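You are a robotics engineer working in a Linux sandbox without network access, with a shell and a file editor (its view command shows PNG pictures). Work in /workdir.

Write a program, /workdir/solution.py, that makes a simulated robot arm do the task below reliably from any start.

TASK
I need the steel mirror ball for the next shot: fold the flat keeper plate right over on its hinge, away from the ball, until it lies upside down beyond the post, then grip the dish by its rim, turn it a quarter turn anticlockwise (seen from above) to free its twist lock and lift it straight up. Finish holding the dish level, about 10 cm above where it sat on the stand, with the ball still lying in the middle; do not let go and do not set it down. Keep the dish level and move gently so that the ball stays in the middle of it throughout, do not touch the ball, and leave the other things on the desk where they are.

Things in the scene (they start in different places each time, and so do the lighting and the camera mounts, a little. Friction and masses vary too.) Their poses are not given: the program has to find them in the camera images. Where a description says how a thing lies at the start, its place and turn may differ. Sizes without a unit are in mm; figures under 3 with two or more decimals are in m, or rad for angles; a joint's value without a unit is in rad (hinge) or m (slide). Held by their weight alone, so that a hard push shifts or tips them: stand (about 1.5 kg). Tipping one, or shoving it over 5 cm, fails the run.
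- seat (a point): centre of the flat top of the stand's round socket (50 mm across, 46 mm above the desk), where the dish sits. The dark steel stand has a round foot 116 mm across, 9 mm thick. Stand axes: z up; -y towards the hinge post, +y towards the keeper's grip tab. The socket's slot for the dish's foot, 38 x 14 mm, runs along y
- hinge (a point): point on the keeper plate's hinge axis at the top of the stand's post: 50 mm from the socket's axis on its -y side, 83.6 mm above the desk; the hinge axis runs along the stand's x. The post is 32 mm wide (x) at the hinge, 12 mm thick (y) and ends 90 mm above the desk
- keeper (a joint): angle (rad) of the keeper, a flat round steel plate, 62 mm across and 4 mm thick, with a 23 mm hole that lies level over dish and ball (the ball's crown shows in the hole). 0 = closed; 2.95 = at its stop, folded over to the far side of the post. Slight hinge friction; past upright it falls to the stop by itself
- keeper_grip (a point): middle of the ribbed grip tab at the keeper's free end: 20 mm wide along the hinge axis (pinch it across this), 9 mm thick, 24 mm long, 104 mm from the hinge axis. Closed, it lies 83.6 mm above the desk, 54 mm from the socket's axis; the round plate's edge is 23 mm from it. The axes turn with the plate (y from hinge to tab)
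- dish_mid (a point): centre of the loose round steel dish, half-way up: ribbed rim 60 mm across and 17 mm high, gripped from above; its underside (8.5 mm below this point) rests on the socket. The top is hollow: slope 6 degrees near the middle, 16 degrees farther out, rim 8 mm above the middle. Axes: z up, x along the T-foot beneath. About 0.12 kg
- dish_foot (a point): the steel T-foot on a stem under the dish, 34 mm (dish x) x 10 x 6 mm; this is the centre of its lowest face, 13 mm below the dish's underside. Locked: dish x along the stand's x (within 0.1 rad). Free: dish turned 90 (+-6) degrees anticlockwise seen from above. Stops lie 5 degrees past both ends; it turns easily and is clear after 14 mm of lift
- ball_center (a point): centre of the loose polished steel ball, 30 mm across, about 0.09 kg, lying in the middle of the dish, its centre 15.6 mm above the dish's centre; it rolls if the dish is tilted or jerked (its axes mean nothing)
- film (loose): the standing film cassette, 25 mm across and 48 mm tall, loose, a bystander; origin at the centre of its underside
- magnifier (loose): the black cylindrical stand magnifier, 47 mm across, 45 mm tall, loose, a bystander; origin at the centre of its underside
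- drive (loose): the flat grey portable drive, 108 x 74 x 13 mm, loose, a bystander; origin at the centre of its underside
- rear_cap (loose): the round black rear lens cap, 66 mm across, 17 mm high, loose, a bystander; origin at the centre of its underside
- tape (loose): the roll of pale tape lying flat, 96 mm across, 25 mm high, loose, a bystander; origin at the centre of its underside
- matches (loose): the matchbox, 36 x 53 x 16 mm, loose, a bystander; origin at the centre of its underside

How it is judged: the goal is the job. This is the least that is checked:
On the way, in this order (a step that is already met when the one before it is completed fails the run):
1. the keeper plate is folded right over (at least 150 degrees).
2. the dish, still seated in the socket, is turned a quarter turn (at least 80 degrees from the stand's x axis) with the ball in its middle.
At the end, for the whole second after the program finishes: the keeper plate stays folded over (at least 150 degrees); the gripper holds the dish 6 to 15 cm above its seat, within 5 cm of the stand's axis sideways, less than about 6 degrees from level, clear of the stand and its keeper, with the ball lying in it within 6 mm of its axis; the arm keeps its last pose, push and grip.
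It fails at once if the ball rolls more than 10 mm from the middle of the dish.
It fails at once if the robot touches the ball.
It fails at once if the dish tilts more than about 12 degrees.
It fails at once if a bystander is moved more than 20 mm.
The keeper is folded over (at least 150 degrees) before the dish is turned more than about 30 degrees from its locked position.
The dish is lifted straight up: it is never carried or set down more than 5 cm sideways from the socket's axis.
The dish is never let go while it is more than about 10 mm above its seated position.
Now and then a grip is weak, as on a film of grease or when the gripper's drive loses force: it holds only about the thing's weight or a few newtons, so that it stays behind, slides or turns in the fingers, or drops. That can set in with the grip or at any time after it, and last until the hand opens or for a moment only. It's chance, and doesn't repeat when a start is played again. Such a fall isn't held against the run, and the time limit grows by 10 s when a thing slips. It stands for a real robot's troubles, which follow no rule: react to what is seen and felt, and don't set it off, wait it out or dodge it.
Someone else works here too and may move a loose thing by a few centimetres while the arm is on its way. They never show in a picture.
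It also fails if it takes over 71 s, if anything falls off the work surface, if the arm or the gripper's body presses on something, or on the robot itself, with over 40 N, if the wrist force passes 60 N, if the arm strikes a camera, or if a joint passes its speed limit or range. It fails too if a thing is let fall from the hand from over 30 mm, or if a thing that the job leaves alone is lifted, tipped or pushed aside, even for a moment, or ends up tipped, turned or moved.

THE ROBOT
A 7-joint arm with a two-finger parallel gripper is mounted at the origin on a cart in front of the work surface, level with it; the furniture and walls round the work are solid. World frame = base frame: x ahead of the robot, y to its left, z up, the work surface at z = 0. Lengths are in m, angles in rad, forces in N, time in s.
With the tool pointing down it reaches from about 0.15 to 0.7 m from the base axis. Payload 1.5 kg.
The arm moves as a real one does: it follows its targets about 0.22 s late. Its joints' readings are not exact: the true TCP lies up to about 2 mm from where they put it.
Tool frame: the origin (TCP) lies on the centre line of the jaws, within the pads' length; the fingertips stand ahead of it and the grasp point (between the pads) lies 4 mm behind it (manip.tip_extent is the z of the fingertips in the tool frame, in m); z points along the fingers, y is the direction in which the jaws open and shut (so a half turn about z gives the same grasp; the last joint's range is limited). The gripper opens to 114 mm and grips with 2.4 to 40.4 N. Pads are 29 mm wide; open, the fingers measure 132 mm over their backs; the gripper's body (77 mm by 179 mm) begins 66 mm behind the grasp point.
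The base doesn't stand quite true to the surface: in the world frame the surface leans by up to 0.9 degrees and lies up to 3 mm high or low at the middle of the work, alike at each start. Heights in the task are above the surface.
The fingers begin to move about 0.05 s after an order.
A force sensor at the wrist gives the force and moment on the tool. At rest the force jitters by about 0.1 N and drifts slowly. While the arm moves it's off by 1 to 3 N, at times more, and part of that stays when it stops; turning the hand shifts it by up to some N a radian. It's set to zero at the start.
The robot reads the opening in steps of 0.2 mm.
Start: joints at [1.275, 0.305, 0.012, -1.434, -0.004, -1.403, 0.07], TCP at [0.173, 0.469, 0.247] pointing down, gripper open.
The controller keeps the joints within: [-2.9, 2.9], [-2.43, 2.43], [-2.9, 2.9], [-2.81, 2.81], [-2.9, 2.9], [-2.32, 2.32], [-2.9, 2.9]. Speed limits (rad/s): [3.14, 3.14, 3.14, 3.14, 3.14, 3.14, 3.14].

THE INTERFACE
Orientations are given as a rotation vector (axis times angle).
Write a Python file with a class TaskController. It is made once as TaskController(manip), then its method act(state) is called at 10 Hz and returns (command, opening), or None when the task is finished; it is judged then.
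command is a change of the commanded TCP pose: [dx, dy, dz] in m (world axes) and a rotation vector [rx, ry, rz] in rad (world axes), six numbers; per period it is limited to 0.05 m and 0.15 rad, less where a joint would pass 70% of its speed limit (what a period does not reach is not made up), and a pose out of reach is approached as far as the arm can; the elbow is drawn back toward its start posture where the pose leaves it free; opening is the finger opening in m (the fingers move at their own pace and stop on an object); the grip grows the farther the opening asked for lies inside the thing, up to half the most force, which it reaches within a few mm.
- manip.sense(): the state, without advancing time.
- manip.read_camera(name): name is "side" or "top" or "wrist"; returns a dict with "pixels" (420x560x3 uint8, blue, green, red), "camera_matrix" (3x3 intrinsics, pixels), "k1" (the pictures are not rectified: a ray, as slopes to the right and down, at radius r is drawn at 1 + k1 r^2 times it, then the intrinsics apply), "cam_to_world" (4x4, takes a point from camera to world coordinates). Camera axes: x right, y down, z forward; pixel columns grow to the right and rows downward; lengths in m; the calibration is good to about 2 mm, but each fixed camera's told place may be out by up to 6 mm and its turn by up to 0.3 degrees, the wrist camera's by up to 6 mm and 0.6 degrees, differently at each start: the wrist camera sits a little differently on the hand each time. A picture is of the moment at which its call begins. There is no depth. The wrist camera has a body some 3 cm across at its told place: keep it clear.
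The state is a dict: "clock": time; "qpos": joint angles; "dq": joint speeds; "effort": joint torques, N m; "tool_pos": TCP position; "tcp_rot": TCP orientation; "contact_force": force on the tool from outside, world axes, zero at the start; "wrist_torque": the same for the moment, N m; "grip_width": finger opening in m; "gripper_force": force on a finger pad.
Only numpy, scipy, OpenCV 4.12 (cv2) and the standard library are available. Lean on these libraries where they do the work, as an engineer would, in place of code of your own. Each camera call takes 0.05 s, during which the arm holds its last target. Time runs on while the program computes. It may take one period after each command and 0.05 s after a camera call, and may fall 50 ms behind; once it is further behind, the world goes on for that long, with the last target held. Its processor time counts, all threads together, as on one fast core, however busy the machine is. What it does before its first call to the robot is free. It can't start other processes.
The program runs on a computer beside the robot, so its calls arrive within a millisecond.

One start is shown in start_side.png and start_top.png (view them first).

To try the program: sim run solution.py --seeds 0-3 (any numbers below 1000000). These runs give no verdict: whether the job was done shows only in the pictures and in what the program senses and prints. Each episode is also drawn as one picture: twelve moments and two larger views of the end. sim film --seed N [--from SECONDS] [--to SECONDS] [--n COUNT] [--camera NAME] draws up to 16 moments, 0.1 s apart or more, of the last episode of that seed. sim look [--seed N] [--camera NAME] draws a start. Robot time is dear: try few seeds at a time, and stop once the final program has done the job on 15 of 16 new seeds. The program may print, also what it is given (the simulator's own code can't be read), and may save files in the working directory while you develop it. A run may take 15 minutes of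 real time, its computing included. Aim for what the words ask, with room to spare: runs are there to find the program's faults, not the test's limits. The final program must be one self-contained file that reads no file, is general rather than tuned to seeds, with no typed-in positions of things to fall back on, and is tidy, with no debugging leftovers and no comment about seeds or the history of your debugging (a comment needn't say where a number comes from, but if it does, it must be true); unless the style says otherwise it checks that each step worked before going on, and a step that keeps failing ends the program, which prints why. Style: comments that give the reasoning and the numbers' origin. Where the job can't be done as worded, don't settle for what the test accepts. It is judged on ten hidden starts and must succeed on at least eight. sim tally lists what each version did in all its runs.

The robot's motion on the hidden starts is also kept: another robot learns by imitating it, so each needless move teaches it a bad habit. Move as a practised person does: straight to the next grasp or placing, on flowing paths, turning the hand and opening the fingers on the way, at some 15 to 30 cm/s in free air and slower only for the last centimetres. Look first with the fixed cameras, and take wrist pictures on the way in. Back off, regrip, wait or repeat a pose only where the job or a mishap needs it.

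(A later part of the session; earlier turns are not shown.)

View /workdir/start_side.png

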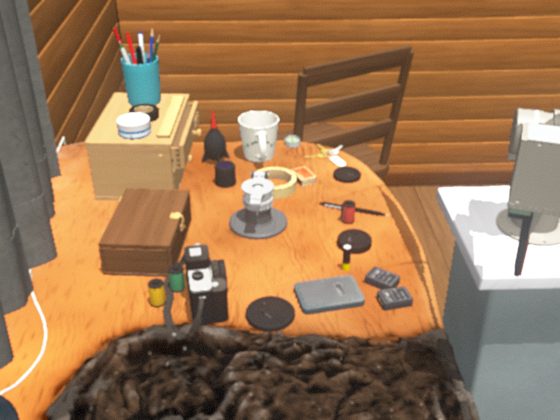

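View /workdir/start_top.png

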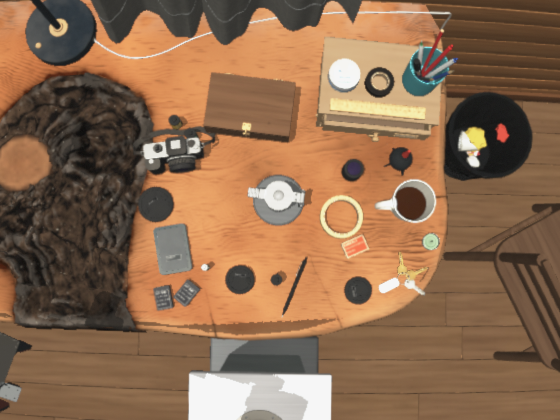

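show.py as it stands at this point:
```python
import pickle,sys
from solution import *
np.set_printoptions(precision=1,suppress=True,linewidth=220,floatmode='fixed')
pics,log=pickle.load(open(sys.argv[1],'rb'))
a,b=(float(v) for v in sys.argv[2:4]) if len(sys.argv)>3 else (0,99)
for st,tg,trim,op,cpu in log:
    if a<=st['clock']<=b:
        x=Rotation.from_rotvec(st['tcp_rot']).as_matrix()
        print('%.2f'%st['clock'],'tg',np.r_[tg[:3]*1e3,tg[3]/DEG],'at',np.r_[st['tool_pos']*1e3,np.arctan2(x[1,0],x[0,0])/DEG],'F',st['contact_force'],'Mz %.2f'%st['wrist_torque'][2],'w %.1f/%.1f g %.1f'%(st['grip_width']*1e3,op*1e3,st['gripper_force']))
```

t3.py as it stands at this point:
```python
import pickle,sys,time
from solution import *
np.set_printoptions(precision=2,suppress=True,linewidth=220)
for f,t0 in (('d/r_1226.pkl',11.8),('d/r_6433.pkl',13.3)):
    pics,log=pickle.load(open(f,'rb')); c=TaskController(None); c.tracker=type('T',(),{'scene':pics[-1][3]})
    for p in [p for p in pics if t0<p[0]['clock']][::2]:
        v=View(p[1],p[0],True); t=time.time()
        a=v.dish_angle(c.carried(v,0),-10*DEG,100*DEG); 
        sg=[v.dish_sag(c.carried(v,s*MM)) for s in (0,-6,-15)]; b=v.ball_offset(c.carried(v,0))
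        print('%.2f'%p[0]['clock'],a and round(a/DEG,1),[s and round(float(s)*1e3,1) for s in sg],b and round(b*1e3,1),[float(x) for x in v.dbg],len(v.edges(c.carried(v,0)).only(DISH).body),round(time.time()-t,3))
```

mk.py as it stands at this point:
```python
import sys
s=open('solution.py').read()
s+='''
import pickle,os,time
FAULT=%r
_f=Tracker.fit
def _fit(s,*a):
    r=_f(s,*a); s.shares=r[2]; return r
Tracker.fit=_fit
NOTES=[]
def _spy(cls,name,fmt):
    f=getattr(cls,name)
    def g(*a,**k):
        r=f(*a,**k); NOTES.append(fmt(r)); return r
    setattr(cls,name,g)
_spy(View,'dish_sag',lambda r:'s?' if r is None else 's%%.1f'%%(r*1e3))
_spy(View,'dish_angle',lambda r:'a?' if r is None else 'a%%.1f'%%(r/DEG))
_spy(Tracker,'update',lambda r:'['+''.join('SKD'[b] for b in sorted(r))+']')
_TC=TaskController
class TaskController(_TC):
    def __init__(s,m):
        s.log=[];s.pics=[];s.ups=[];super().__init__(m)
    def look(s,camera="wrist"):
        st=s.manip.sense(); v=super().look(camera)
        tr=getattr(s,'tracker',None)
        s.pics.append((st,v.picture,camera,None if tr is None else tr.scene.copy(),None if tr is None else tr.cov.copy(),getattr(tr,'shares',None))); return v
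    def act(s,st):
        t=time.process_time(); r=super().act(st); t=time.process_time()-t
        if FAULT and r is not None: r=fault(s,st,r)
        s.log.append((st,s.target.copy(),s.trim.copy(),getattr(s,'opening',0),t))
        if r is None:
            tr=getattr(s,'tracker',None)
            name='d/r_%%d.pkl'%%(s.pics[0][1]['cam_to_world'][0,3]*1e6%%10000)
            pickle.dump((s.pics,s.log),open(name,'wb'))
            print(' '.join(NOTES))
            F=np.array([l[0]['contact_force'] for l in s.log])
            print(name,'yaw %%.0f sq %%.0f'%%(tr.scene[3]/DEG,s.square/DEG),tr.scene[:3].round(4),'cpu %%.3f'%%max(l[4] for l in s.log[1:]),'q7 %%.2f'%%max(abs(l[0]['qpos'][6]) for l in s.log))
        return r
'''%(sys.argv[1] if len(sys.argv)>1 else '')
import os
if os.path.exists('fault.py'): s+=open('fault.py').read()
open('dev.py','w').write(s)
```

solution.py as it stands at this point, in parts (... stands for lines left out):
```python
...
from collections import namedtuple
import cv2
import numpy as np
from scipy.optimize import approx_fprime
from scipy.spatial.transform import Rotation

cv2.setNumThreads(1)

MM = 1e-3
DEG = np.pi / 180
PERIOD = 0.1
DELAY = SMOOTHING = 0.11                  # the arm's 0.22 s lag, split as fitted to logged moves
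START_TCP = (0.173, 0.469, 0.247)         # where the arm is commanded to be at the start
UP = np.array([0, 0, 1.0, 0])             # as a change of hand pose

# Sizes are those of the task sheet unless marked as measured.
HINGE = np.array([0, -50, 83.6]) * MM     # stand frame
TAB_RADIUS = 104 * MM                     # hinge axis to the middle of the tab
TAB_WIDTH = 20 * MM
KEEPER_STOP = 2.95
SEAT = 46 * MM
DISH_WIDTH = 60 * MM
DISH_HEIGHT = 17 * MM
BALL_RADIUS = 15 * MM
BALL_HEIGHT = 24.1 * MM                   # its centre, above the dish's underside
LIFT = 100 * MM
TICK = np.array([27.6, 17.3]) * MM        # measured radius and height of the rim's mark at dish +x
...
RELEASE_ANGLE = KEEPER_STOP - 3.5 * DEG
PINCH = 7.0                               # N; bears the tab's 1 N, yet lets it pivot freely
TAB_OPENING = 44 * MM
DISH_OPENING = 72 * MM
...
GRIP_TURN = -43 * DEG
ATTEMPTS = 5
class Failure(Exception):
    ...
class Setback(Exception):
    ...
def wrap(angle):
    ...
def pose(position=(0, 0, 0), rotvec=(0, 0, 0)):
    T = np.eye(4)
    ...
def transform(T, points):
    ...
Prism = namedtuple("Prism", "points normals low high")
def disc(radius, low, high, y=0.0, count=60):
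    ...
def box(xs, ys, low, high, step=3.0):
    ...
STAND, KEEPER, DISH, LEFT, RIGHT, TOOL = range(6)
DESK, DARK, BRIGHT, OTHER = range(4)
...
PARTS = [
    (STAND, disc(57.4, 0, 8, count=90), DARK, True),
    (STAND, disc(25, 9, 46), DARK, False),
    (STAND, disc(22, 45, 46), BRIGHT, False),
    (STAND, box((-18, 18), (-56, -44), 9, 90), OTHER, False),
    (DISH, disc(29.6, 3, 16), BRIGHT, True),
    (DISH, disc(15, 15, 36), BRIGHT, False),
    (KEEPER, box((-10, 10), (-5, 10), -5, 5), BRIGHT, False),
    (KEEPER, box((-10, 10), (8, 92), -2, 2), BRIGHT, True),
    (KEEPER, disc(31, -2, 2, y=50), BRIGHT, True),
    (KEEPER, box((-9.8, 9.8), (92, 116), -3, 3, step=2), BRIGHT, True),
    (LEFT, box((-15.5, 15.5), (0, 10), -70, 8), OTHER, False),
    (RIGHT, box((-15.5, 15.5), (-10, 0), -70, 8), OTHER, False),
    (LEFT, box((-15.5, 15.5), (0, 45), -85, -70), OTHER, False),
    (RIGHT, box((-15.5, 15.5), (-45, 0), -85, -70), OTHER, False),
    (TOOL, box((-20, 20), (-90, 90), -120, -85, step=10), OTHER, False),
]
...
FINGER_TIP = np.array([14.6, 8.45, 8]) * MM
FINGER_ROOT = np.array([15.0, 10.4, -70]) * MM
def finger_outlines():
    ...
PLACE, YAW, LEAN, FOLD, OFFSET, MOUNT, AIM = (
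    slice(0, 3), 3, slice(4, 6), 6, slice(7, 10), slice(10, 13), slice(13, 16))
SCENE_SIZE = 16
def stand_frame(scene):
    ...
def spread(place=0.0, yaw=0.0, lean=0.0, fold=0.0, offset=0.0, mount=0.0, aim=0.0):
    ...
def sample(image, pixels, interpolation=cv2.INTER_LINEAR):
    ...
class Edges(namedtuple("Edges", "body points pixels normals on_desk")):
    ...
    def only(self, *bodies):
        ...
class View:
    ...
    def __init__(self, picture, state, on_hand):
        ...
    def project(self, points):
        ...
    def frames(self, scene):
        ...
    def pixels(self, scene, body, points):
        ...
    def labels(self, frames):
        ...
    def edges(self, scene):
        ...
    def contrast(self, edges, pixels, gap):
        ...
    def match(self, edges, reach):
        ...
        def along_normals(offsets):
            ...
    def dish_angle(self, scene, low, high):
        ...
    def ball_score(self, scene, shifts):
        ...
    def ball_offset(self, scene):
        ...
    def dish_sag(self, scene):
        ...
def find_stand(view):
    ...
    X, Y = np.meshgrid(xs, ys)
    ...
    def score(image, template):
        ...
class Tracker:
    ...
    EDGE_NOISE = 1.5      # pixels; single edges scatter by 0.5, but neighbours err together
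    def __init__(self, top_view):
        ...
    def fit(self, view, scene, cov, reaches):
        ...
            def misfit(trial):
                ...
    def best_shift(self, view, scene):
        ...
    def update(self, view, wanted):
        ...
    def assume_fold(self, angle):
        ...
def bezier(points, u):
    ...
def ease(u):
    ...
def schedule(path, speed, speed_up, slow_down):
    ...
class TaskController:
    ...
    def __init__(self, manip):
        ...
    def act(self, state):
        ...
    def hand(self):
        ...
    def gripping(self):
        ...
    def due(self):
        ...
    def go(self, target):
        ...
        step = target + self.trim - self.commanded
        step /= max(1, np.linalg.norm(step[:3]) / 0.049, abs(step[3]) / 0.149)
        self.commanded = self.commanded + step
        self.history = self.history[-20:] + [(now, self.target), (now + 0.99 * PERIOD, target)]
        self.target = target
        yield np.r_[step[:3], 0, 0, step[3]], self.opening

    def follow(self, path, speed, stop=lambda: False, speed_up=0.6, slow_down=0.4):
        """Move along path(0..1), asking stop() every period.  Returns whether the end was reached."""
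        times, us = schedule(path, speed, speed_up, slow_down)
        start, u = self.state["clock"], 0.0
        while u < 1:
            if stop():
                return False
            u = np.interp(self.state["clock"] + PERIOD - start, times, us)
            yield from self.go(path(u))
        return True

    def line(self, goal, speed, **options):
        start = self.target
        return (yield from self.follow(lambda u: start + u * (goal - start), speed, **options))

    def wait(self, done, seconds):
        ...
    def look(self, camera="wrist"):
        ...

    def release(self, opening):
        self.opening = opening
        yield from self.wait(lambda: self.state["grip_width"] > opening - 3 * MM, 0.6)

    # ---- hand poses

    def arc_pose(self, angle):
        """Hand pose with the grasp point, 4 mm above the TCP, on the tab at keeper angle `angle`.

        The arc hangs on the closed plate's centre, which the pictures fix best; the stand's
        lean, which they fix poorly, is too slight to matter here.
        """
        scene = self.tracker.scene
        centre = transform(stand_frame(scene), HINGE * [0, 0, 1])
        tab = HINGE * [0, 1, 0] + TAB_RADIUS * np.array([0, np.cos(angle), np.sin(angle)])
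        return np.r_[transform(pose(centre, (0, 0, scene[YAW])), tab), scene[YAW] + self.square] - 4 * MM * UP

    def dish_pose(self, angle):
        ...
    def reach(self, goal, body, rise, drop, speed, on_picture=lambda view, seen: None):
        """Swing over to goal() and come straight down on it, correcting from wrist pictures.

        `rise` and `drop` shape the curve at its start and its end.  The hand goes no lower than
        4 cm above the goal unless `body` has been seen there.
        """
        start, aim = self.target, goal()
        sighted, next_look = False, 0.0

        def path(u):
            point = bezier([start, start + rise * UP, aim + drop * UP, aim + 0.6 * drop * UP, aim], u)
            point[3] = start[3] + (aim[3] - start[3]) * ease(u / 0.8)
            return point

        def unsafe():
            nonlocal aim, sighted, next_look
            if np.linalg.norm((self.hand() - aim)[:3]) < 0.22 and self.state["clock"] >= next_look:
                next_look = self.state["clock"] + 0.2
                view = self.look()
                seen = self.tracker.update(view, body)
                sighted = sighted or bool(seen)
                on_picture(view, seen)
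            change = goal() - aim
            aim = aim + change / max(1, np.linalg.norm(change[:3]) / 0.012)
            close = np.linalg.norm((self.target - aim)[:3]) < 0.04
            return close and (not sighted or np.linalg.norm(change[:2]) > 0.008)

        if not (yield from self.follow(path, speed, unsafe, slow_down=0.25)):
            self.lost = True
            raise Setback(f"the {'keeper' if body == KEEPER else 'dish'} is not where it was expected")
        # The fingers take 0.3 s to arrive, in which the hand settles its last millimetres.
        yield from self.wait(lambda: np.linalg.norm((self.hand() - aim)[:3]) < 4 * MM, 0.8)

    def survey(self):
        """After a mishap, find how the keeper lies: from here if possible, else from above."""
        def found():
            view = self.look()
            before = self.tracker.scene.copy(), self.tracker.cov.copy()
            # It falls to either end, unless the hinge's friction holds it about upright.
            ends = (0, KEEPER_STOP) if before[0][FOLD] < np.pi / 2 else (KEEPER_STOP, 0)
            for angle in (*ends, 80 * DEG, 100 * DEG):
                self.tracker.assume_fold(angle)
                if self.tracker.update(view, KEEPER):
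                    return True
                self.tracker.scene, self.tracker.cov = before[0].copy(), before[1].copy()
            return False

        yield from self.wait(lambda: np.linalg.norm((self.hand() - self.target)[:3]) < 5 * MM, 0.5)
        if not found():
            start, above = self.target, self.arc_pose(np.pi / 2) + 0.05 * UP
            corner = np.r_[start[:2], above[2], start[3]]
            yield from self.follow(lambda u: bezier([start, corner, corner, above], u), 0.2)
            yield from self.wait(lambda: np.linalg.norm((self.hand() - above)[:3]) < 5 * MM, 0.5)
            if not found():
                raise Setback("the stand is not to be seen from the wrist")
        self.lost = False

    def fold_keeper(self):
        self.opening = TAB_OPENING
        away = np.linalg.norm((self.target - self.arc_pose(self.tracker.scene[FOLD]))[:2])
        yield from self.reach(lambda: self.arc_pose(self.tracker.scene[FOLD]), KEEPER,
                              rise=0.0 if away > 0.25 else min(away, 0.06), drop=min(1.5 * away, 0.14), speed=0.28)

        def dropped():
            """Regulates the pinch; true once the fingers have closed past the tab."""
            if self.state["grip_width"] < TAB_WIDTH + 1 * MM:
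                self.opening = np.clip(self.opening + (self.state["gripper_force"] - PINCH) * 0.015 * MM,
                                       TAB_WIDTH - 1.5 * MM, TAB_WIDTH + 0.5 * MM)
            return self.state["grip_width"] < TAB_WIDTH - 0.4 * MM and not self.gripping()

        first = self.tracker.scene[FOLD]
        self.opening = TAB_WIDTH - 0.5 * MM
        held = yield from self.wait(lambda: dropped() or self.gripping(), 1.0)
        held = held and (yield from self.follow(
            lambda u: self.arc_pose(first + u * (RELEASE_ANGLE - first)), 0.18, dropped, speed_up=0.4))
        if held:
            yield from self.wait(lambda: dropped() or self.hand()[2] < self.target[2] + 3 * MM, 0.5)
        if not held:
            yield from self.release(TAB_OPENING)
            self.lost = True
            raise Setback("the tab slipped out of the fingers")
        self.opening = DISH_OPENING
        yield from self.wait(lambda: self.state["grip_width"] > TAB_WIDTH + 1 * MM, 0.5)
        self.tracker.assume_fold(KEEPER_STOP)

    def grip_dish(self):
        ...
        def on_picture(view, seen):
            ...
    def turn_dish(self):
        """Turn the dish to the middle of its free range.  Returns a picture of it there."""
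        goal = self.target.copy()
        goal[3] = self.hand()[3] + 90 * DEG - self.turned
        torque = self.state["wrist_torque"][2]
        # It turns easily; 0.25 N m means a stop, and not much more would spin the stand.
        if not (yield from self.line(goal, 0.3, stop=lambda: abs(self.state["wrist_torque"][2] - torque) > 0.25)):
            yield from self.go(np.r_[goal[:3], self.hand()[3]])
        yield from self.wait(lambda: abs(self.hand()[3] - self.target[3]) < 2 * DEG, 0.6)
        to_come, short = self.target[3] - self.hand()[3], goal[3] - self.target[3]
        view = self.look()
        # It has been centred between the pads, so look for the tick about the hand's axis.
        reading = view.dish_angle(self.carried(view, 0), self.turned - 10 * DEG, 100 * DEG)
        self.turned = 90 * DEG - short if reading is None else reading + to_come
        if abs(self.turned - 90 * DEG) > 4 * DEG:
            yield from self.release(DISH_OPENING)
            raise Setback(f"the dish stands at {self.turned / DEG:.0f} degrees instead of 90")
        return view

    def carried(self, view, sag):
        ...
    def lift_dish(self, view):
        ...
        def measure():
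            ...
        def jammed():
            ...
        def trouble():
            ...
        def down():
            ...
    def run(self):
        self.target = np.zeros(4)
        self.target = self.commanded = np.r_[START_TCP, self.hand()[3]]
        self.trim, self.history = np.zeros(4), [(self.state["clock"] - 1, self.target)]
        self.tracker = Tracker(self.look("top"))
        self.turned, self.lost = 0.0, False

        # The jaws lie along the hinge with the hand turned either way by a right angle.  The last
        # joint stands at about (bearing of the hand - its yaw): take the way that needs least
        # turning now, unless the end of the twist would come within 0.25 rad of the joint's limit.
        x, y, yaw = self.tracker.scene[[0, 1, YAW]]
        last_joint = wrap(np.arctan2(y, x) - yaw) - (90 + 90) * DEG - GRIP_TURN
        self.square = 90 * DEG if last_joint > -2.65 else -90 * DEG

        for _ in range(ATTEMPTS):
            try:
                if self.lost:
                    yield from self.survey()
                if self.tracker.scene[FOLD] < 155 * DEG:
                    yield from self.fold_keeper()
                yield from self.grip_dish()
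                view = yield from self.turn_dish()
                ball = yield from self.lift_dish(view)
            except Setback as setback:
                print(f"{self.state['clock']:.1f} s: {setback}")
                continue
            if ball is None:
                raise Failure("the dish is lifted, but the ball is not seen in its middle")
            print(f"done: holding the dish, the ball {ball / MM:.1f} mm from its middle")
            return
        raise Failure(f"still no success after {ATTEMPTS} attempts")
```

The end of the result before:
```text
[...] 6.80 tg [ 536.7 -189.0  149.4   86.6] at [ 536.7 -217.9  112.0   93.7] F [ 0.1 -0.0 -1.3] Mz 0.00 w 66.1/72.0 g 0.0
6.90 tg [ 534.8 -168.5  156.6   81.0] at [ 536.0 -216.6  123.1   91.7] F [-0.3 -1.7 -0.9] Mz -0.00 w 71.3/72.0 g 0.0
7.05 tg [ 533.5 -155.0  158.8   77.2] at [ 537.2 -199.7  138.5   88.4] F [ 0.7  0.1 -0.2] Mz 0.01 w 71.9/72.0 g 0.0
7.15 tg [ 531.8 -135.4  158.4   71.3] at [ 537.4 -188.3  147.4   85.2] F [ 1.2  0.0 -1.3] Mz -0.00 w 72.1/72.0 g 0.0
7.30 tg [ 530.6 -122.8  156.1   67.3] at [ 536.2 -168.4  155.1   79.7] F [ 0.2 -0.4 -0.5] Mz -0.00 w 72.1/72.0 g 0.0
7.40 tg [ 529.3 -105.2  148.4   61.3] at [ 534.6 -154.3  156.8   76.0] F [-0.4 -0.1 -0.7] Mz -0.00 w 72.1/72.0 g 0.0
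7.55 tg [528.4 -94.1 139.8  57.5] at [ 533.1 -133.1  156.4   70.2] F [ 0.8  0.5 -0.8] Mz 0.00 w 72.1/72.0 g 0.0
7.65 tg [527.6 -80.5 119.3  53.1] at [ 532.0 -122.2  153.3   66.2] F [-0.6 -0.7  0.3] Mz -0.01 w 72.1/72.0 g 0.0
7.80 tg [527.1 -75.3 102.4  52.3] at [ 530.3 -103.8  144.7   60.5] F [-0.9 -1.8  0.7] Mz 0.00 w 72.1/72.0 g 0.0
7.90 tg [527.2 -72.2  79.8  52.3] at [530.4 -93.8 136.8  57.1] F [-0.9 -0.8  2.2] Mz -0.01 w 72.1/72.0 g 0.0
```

```bash
cd /workdir; python3 - <<'E'
import pickle,cv2,numpy as np
pics,log=pickle.load(open('d/r_1226.pkl','rb'))
P=[p for p in pics if 11.1<p[0]['clock']<12]
cv2.imwrite('d/s.png',np.vstack([np.hstack([cv2.resize(p[1]['pixels'][220:400,210:410],None,fx=3,fy=3,interpolation=cv2.INTER_CUBIC) for p in P[i:i+3]]) for i in (0,3)]))
s=open('solution.py').read()
def rep(a,b):
    global s
    assert s.count(a)==1,a
    s=s.replace(a,b)
a=s.index("    def due(");b=s.index("    def follow")
s=s[:a]+'''    def near(self, distance):
        return np.linalg.norm((self.hand() - self.target)[:3]) < distance

    def go(self, target):
        """One period towards `target`, within the period's limits so that nothing is lost."""
        step = target - self.target
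        step /= max(1, np.linalg.norm(step[:3]) / 0.049, abs(step[3]) / 0.149)
        self.target = self.target + step
        yield np.r_[step[:3], 0, 0, step[3]], self.opening

'''+s[b:]
rep("DELAY = SMOOTHING = 0.11                  # the arm's 0.22 s lag, split as fitted to logged moves\n","")
rep("self.target = self.commanded = np.r_","self.target = np.r_")
rep("        self.trim, self.history = np.zeros(4), [(self.state[\"clock\"] - 1, self.target)]\n","")
rep('''        yield from self.wait(lambda: np.linalg.norm((self.hand() - aim)[:3]) < 4 * MM, 0.8)
''','''        if not (yield from self.wait(lambda: self.near(4 * MM), 1.0)):
            self.lost = True
            raise Setback("something is in the hand's way")
''')
rep("np.linalg.norm((self.hand() - self.target)[:3]) < 5 * MM","self.near(5 * MM)")
rep("np.linalg.norm((self.hand() - above)[:3]) < 5 * MM","self.near(5 * MM)")
rep("def arc_pose(self, angle):","def arc_pose(self, angle, wide=0.0):")
rep("+ TAB_RADIUS * np.array","+ (TAB_RADIUS + wide) * np.array")
rep('''        held = held and (yield from self.follow(
            lambda u: self.arc_pose(first + u * (RELEASE_ANGLE - first)), 0.18, dropped, speed_up=0.4))
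''','''        # The lagging arm cuts the curve by some 2.5 mm at full speed, so aim that much wider.
        held = held and (yield from self.follow(
            lambda u: self.arc_pose(first + u * (RELEASE_ANGLE - first), 2.5 * MM * np.sin(np.pi * u)),
            0.18, dropped, speed_up=0.4))
''')
rep('''        goal = self.target.copy()
        goal[3] = self.hand()[3] + 90 * DEG - self.turned
''','''        # Stay at the height at which the fingers closed, so as not to bear down on the socket.
        goal = np.r_[self.target[:2], self.hand()[2:]] + [0, 0, 0, 90 * DEG - self.turned]
''')
rep('''        start = self.target
        return (yield from self.follow(lambda u: start + u * (goal - start)''','''        start = self.target
        return (yield from self.follow(lambda u: start + u * (goal - start)''')
open('solution.py','w').write(s)
E
sed -i 's/s.trim.copy()/0/' mk.py; python3 mk.py; sim run dev.py --seeds 10-13
```

View /workdir/d/s.png

```text
seed 10: ran (14.2 s)
  peaks (forces smoothed over 0.04 s; joint_speed as a share of its limit): {'wrist_N': 13.55, 'joint_speed': 0.34}
  printed:
    done: holding the dish, the ball 0.0 mm from its middle
    [SK] [SK] [SK] [SK] [SK] [SKD] a? [SKD] a? [SKD] a? [SKD] a2.4 [SKD] a2.3 [SKD] a2.1 [SKD] a1.9 [SD] a1.9 [SD] a2.1 a88.8 s-1.2 s0.0 s0.0 s0.0 s0.0 s1.2 s-1.2 s0.5 s0.2 s-0.5 s0.2 s-0.2 s0.0 s0.0 s0.0
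    d/r_4188.pkl yaw -15 sq 90 [ 0.5124  0.0224 -0.0011] cpu 0.115 q7 1.92
seed 11: ran (14.3 s)
  peaks (forces smoothed over 0.04 s; joint_speed as a share of its limit): {'wrist_N': 12.54, 'joint_speed': 0.34}
  printed:
    done: holding the dish, the ball 3.0 mm from its middle
    [SK] [] [SK] [SK] [SK] [] [SKD] a? [SKD] a? [SKD] a-3.3 [SKD] a-3.5 [SKD] a-3.5 [SKD] a-2.9 [SD] a-2.3 [SD] a-2.1 a? s-3.5 s0.0 s0.0 s0.2 s-0.2 s0.0 s? s0.0 s0.0 s0.0 s0.0 s0.0 s0.0 s0.0 s0.0
    d/r_2220.pkl yaw 9 sq 90 [0.574  0.0049 0.0019] cpu 0.127 q7 2.43
seed 12: ran (15.7 s)
  peaks (forces smoothed over 0.04 s; joint_speed as a share of its limit): {'wrist_N': 4.87, 'joint_speed': 0.35}
  printed:
    11.0 s: the dish stands at 85 degrees instead of 90
    done: holding the dish, the ball 0.7 mm from its middle
    [] [SK] [SK] [SK] [SK] [] [] [SKD] a? [SKD] a-2.7 [SKD] a-2.0 [SKD] a-2.2 [SKD] a-2.0 [SD] a-2.1 [SD] a-2.2 a83.3 [SD] a87.3 [SD] a87.5 [SD] a87.5 a89.1 s-1.2 s0.0 s0.0 s0.0 s0.0 s0.0 s0.0 s0.0 s0.0 s0.0 s0.0 s0.0 s0.0 s0.0 s0.0
    d/r_6159.pkl yaw -13 sq 90 [0.4539 0.0078 0.0058] cpu 0.241 q7 2.02
seed 13: ran (14.2 s)
  peaks (forces smoothed over 0.04 s; joint_speed as a share of its limit): {'wrist_N': 13.81, 'joint_speed': 0.34}
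  printed:
    done: holding the dish, the ball 0.7 mm from its middle
    [SK] [SK] [SK] [SK] [SK] [] [] [SKD] a? [SKD] a-3.6 [SKD] a-3.6 [SKD] a-3.6 [SKD] a-3.6 [SD] a-3.7 [SD] a-3.6 a88.5 s-1.0 s0.2 s0.0 s0.0 s0.0 s1.0 s-1.0 s0.2 s0.0 s-0.2 s0.0 s0.0 s0.0 s0.0 s0.0
    d/r_5133.pkl yaw -9 sq 90 [ 0.5572  0.0823 -0.0007] cpu 0.126 q7 2.01
seed 10 drawn, picture: /workdir/pics/film_16_10.png
seed 11 drawn, picture: /workdir/pics/film_16_11.png
seed 12 drawn, picture: /workdir/pics/film_16_12.png
seed 13 drawn, picture: /workdir/pics/film_16_13.png
4 run
```

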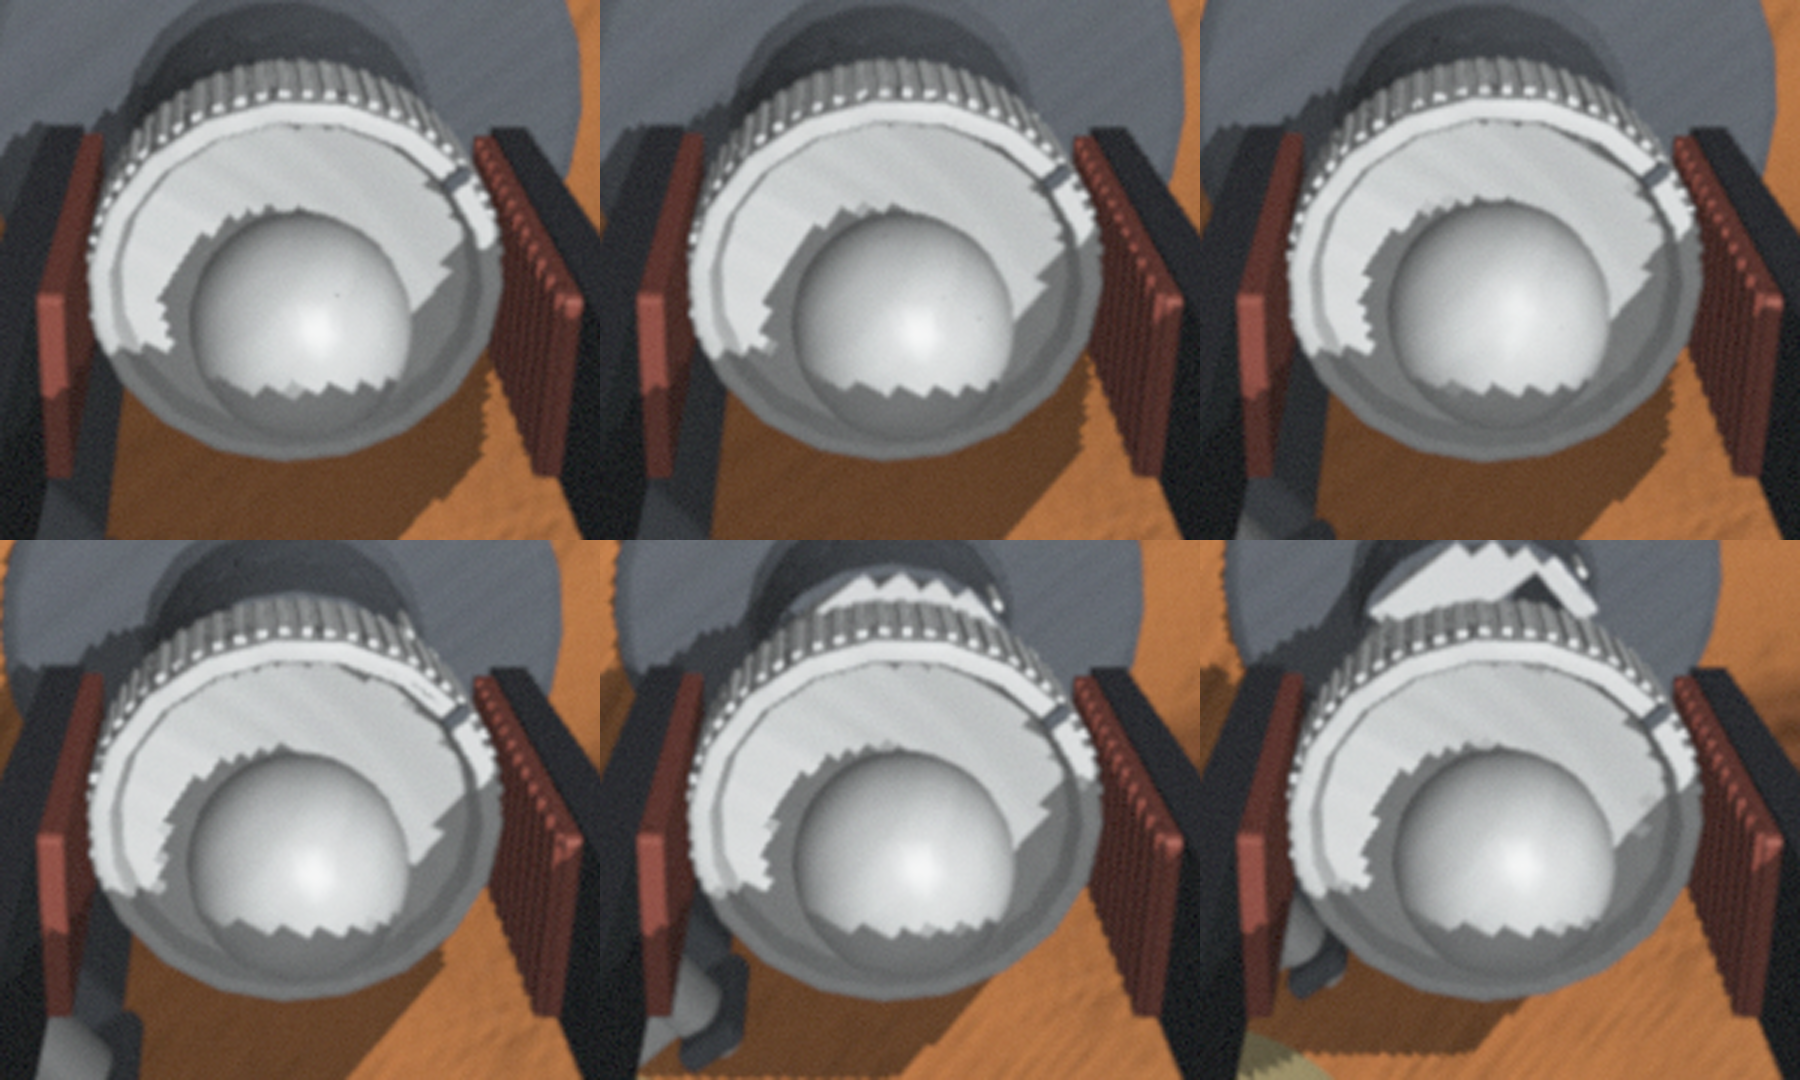

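```bash
cd /workdir; python3 show.py d/r_4188.pkl 8 11.7 | cut -c1-130; cat > t4.py <<'E'
import pickle,sys
from solution import *
np.set_printoptions(precision=1,suppress=True,linewidth=220)
ims=[]
for f in sys.argv[1:]:
    pics,log=pickle.load(open(f,'rb')); row=[]
    for i,(p,q) in enumerate(zip(pics[1:16],pics[2:])):
        print('%.2f'%p[0]['clock'],q[3]*1e3,{k:round(float(v),2) for k,v in (q[5] or {}).items()})
        if i in (0,1,2,4):
            v=View(p[1],p[0],True); e=v.edges(q[3]); tg,ok=v.match(e,4); im=cv2.resize(p[1]['pixels'],None,fx=2,fy=2)
            for a,b,o in zip(e.pixels,tg,ok): cv2.circle(im,tuple(np.rint(a*2+.5).astype(int)),1,(0,255,0) if o and np.linalg.norm(a-b)<1 else (0,0,255),-1)
            row.append(im[300:,350:1000])
    ims.append(np.vstack(row))
cv2.imwrite('d/s.png',np.hstack(ims))
E
python3 t4.py d/r_2220.pkl d/r_6159.pkl
```

View /workdir/d/s.png

```text
8.00 tg [512.5  22.2  49.4  31.7] at [513.7  21.2  81.5  31.5] F [-0.3 -0.8 -0.1] Mz 0.01 w 72.1/72.0 g 0.0
8.10 tg [512.6  22.1  45.7  31.7] at [513.7  22.7  69.6  31.5] F [-0.1  1.0  0.4] Mz -0.02 w 72.1/72.0 g 0.0
8.25 tg [512.6  22.1  44.9  31.7] at [513.0  23.1  56.2  31.5] F [-0.8  0.3  0.3] Mz 0.00 w 72.1/72.0 g 0.0
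8.35 tg [512.6  22.1  44.9  31.7] at [513.0  23.0  50.9  31.4] F [-0.1 -0.0  0.4] Mz 0.01 w 72.1/72.0 g 0.0
8.45 tg [512.6  22.1  44.9  31.7] at [512.9  22.7  47.6  31.4] F [ 0.1  0.1 -0.1] Mz -0.01 w 72.1/56.0 g 0.0
8.55 tg [512.6  22.1  44.9  31.7] at [512.9  22.3  45.9  31.4] F [ 0.0  0.2 -0.0] Mz 0.01 w 69.6/56.0 g 0.0
8.65 tg [512.6  22.1  44.9  31.7] at [512.9  22.2  45.1  31.4] F [-0.3  0.3  0.5] Mz 0.00 w 60.0/56.0 g 0.4
8.75 tg [512.6  22.1  44.9  32.7] at [512.9  22.2  45.1  31.4] F [-0.9  0.5  4.2] Mz -0.00 w 59.4/56.0 g 20.2
8.85 tg [512.6  22.1  44.9  34.4] at [513.0  22.2  45.1  31.4] F [-1.8  0.9  7.5] Mz -0.01 w 59.4/56.0 g 20.2
8.95 tg [512.6  22.1  44.9  37.9] at [513.1  22.1  45.0  31.7] F [-2.4  0.8 10.8] Mz -0.02 w 59.4/56.0 g 20.2
9.05 tg [512.6  22.1  44.9  42.7] at [513.6  22.0  45.0  32.8] F [-1.9  0.8 11.8] Mz -0.03 w 59.4/56.0 g 20.2
9.15 tg [512.6  22.1  44.9  48.9] at [514.3  21.8  45.0  34.8] F [-0.8  1.0 11.7] Mz -0.03 w 59.4/56.0 g 20.2
9.25 tg [512.6  22.1  45.0  55.7] at [514.5  21.8  45.0  38.1] F [-0.9  0.1 11.7] Mz -0.06 w 59.4/56.0 g 20.2
9.35 tg [512.6  22.1  45.0  62.6] at [514.4  21.8  45.0  42.7] F [-1.0 -0.0 11.0] Mz -0.05 w 59.4/56.0 g 20.2
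9.45 tg [512.6  22.1  45.0  69.5] at [514.3  21.7  45.0  48.4] F [-1.3 -0.1 11.1] Mz -0.05 w 59.4/56.0 g 20.2
9.55 tg [512.6  22.1  45.0  76.3] at [514.3  21.7  45.1  54.6] F [-1.8  0.8 11.7] Mz -0.07 w 59.4/56.0 g 20.2
9.65 tg [512.6  22.1  45.0  83.2] at [514.2  21.6  45.1  61.3] F [-1.8  1.2 11.9] Mz -0.04 w 59.4/56.0 g 20.2
9.75 tg [512.6  22.1  45.0  90.1] at [514.1  21.6  45.1  68.0] F [-1.6 -0.1 12.1] Mz -0.05 w 59.4/56.0 g 20.2
9.85 tg [512.6  22.1  45.1  96.9] at [514.1  21.6  45.1  74.9] F [-2.5  0.4 12.3] Mz -0.06 w 59.4/56.0 g 20.2
9.95 tg [512.6  22.1  45.1 102.8] at [514.0  21.5  45.1  81.7] F [-2.6  0.2 11.7] Mz -0.05 w 59.4/56.0 g 20.2
10.05 tg [512.6  22.1  45.1 107.9] at [513.8  21.1  45.1  88.5] F [-3.5 -0.4 11.3] Mz -0.04 w 59.4/56.0 g 20.2
10.15 tg [512.6  22.1  45.1 112.0] at [513.6  20.5  45.2  94.8] F [-3.3 -0.5 13.1] Mz -0.07 w 59.4/56.0 g 20.2
10.25 tg [512.6  22.1  45.1 115.3] at [513.6  20.5  45.2 100.6] F [-4.1 -1.0 13.2] Mz -0.08 w 59.4/56.0 g 20.2
10.35 tg [512.6  22.1  45.1 117.5] at [513.5  20.5  45.2 105.7] F [-3.0 -0.4 12.4] Mz -0.07 w 59.4/56.0 g 20.2
10.45 tg [512.6  22.1  45.1 118.6] at [513.5  20.5  45.2 109.9] F [-3.1 -0.9 12.1] Mz -0.08 w 59.4/56.0 g 20.2
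10.55 tg [512.6  22.1  45.1 119.4] at [513.5  20.5  45.2 113.2] F [-3.3 -0.4 12.8] Mz -0.07 w 59.4/56.0 g 20.2
10.65 tg [512.6  22.1  45.1 119.5] at [513.4  20.6  45.2 115.5] F [-3.8 -0.1 12.7] Mz -0.10 w 59.4/56.0 g 20.2
10.75 tg [512.6  22.1  45.1 119.5] at [513.3  20.7  45.2 117.1] F [-3.8 -0.7 13.6] Mz -0.13 w 59.4/56.0 g 20.2
10.85 tg [512.6  22.1  46.8 119.5] at [513.2  20.7  45.2 118.0] F [-3.3 -0.0 13.3] Mz -0.11 w 59.4/56.0 g 20.2
11.05 tg [512.6  22.1  51.9 119.5] at [513.1  20.8  45.2 118.7] F [-1.8 -0.2 12.7] Mz -0.11 w 59.4/56.0 g 20.2
11.20 tg [512.6  22.1  60.3 119.5] at [513.0  20.8  45.3 118.9] F [-0.7 -0.4  8.4] Mz -0.09 w 59.4/56.0 g 20.2
11.35 tg [512.6  22.1  72.1 119.5] at [512.8  21.0  45.4 119.0] F [ 1.2 -0.1 -0.9] Mz -0.01 w 59.4/56.0 g 20.2
11.50 tg [512.6  22.1  87.3 119.5] at [510.9  22.4  51.2 119.1] F [ 0.7  0.1 -2.5] Mz -0.04 w 59.4/56.0 g 20.2
11.65 tg [512.6  22.1 105.1 119.5] at [511.0  21.9  63.2 119.2] F [ 0.1 -0.2 -2.9] Mz -0.00 w 59.4/56.0 g 20.2
1.95 [582.1   4.3   0.6 141.3  10.3   2.8   3.1   0.    0.1  -0.    1.8  -0.9  -1.3  -4.3  -1.   -0.7] {0: 1.0, 1: 0.84}
2.20 [582.1   4.3   0.6 141.3  10.3   2.8   3.1   0.    0.1  -0.    1.8  -0.9  -1.3  -4.3  -1.   -0.7] {0: 0.95}
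2.45 [578.7   4.6  -0.1 123.1  15.2  -2.4   5.1  -0.3   0.5  -0.    3.3  -0.6  -1.6  -2.9  -9.7   1.9] {0: 1.0, 1: 0.96}
2.70 [576.5   5.6   0.  126.7  19.2   2.8   6.2  -0.2   0.9  -0.    3.7  -0.3  -3.4   0.2 -14.6   3.3] {0: 0.97, 1: 0.91}
2.95 [ 575.5    6.    -0.   129.7   22.     6.8 2950.    -0.     1.    -0.     4.    -0.2   -3.3    0.8  -15.8    3.5] {0: 0.97, 1: 0.94}
6.20 [ 575.5    6.    -0.   129.7   22.     6.8 2950.    -0.     1.    -0.     4.    -0.2   -3.3    0.8  -15.8    3.5] {0: 0.89, 1: 0.98}
6.45 [ 575.9    5.3    1.1  148.2   15.     7.1 2935.1   -0.     0.8   -0.     3.7   -0.6   -3.3   -1.3  -14.8    2.7] {0: 0.93, 1: 0.96, 2: 0.9}
6.70 [ 576.1    5.7    1.4  147.1   12.5    7.2 2937.9    0.     0.7   -0.     3.7   -0.8   -3.3   -2.4  -14.9    1.9] {0: 1.0, 1: 0.87, 2: 0.71}
6.95 [ 576.1    5.6    1.6  143.9   11.3    7.6 2938.5    0.2    0.6   -0.     3.6   -0.9   -3.5   -2.6  -15.1    1.4] {0: 1.0, 1: 0.82, 2: 0.96}
7.20 [ 575.4    5.9    2.   144.7   11.3    7.1 2937.     0.2    0.6   -0.     3.5   -0.8   -3.8   -1.9  -14.6    0.3] {0: 1.0, 1: 0.78, 2: 0.93}
7.45 [ 574.6    5.7    2.1  145.5   11.1    7.7 2936.     0.2    0.5    0.     3.4   -0.9   -4.1   -2.2  -14.9   -1.4] {0: 1.0, 1: 0.83, 2: 0.98}
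7.70 [ 574.2    5.7    1.9  146.5   10.9    8.  2934.7    0.1    0.3    0.     3.3   -1.    -4.3   -2.8  -15.    -2.5] {0: 1.0, 1: 1.0, 2: 0.9}
7.95 [ 574.     5.1    1.8  148.2   10.4    8.1 2934.3    0.2    0.2    0.     3.3   -1.2   -4.3   -3.7  -14.7   -3.2] {0: 0.98, 2: 1.0}
8.20 [ 574.     4.9    1.9  148.6   10.2    7.9 2934.3    0.2    0.1    0.     3.2   -1.3   -4.5   -4.   -14.4   -3.4] {0: 0.98, 2: 1.0}
10.95 [ 574.     4.9    1.9  148.6   10.2    7.9 2934.3    0.2    0.1    0.     3.2   -1.3   -4.5   -4.   -14.4   -3.4] {0: 0.98, 2: 1.0}
1.75 [ 456.     9.     0.  -279.3    0.     0.     0.     0.     0.     0.     0.     0.     0.     0.     0.     0. ] {0: 1.0, 1: 0.5}
2.00 [ 455.3    5.     0.9 -257.3   13.2    2.4    2.6   -0.    -0.     0.     0.     1.1    2.6   -4.7    2.3    1.6] {0: 1.0, 1: 0.61}
2.25 [ 455.1    5.5    3.2 -253.5   18.     5.4    4.1   -0.1    0.4   -0.     0.5    0.3    0.7   -7.7    1.2    2.6] {0: 1.0, 1: 0.9}
2.50 [ 455.     5.9    4.2 -248.1   22.3    4.6    5.4   -0.2    0.7   -0.     0.6    0.1   -0.1   -7.9    1.5    4. ] {0: 1.0, 1: 0.95}
2.75 [ 455.     6.2    4.5 -246.3   24.6    3.9 2950.    -0.2    0.9   -0.     0.6    0.1   -0.4   -7.6    1.9    4.2] {0: 1.0, 1: 0.94}
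6.00 [ 455.     6.2    4.5 -246.3   24.6    3.9 2950.    -0.2    0.9   -0.     0.6    0.1   -0.4   -7.6    1.9    4.2] {0: 0.63, 1: 0.91}
6.25 [ 455.     6.2    4.5 -246.3   24.6    3.9 2950.    -0.2    0.9   -0.     0.6    0.1   -0.4   -7.6    1.9    4.2] {0: 0.46, 1: 0.96}
6.50 [ 454.     9.     5.  -231.7   20.7    4.3 2931.7   -0.6    0.4   -0.     0.6    0.2   -0.5   -7.     2.4    5.4] {0: 0.66, 1: 0.93, 2: 0.95}
6.75 [ 454.1    8.7    4.8 -232.1   19.8    4.5 2924.6   -0.3    0.6   -0.     0.8    0.6   -1.    -4.5    1.6    5.6] {0: 0.96, 1: 0.96, 2: 0.96}
7.00 [ 454.     8.1    4.6 -231.2   18.4    5.8 2923.8   -0.2    0.7   -0.     0.9    0.7   -1.2   -4.1    0.5    4.9] {0: 1.0, 1: 0.95, 2: 1.0}
7.25 [ 454.2    7.9    4.7 -232.9   18.1    5.3 2924.3   -0.1    0.7   -0.     0.9    0.7   -1.2   -4.2    0.6    5.2] {0: 1.0, 1: 0.95, 2: 1.0}
7.50 [ 454.6    7.7    4.9 -234.6   18.     4.3 2924.2   -0.1    0.6   -0.     0.9    0.7   -1.2   -4.2    1.1    5.7] {0: 1.0, 1: 0.86, 2: 0.9}
7.75 [ 454.9    7.8    5.1 -235.5   18.2    3.8 2924.3   -0.1    0.4   -0.     0.8    0.7   -1.3   -3.9    1.4    6.1] {0: 1.0, 2: 0.85}
8.00 [ 455.1    7.8    5.4 -235.8   18.5    3.6 2924.3   -0.1    0.4   -0.     0.8    0.8   -1.3   -3.5    1.5    6.2] {0: 1.0, 2: 0.91}
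10.75 [ 455.1    7.8    5.4 -235.8   18.5    3.6 2924.3   -0.1    0.4   -0.     0.8    0.8   -1.3   -3.5    1.5    6.2] {0: 1.0, 2: 0.91}
```

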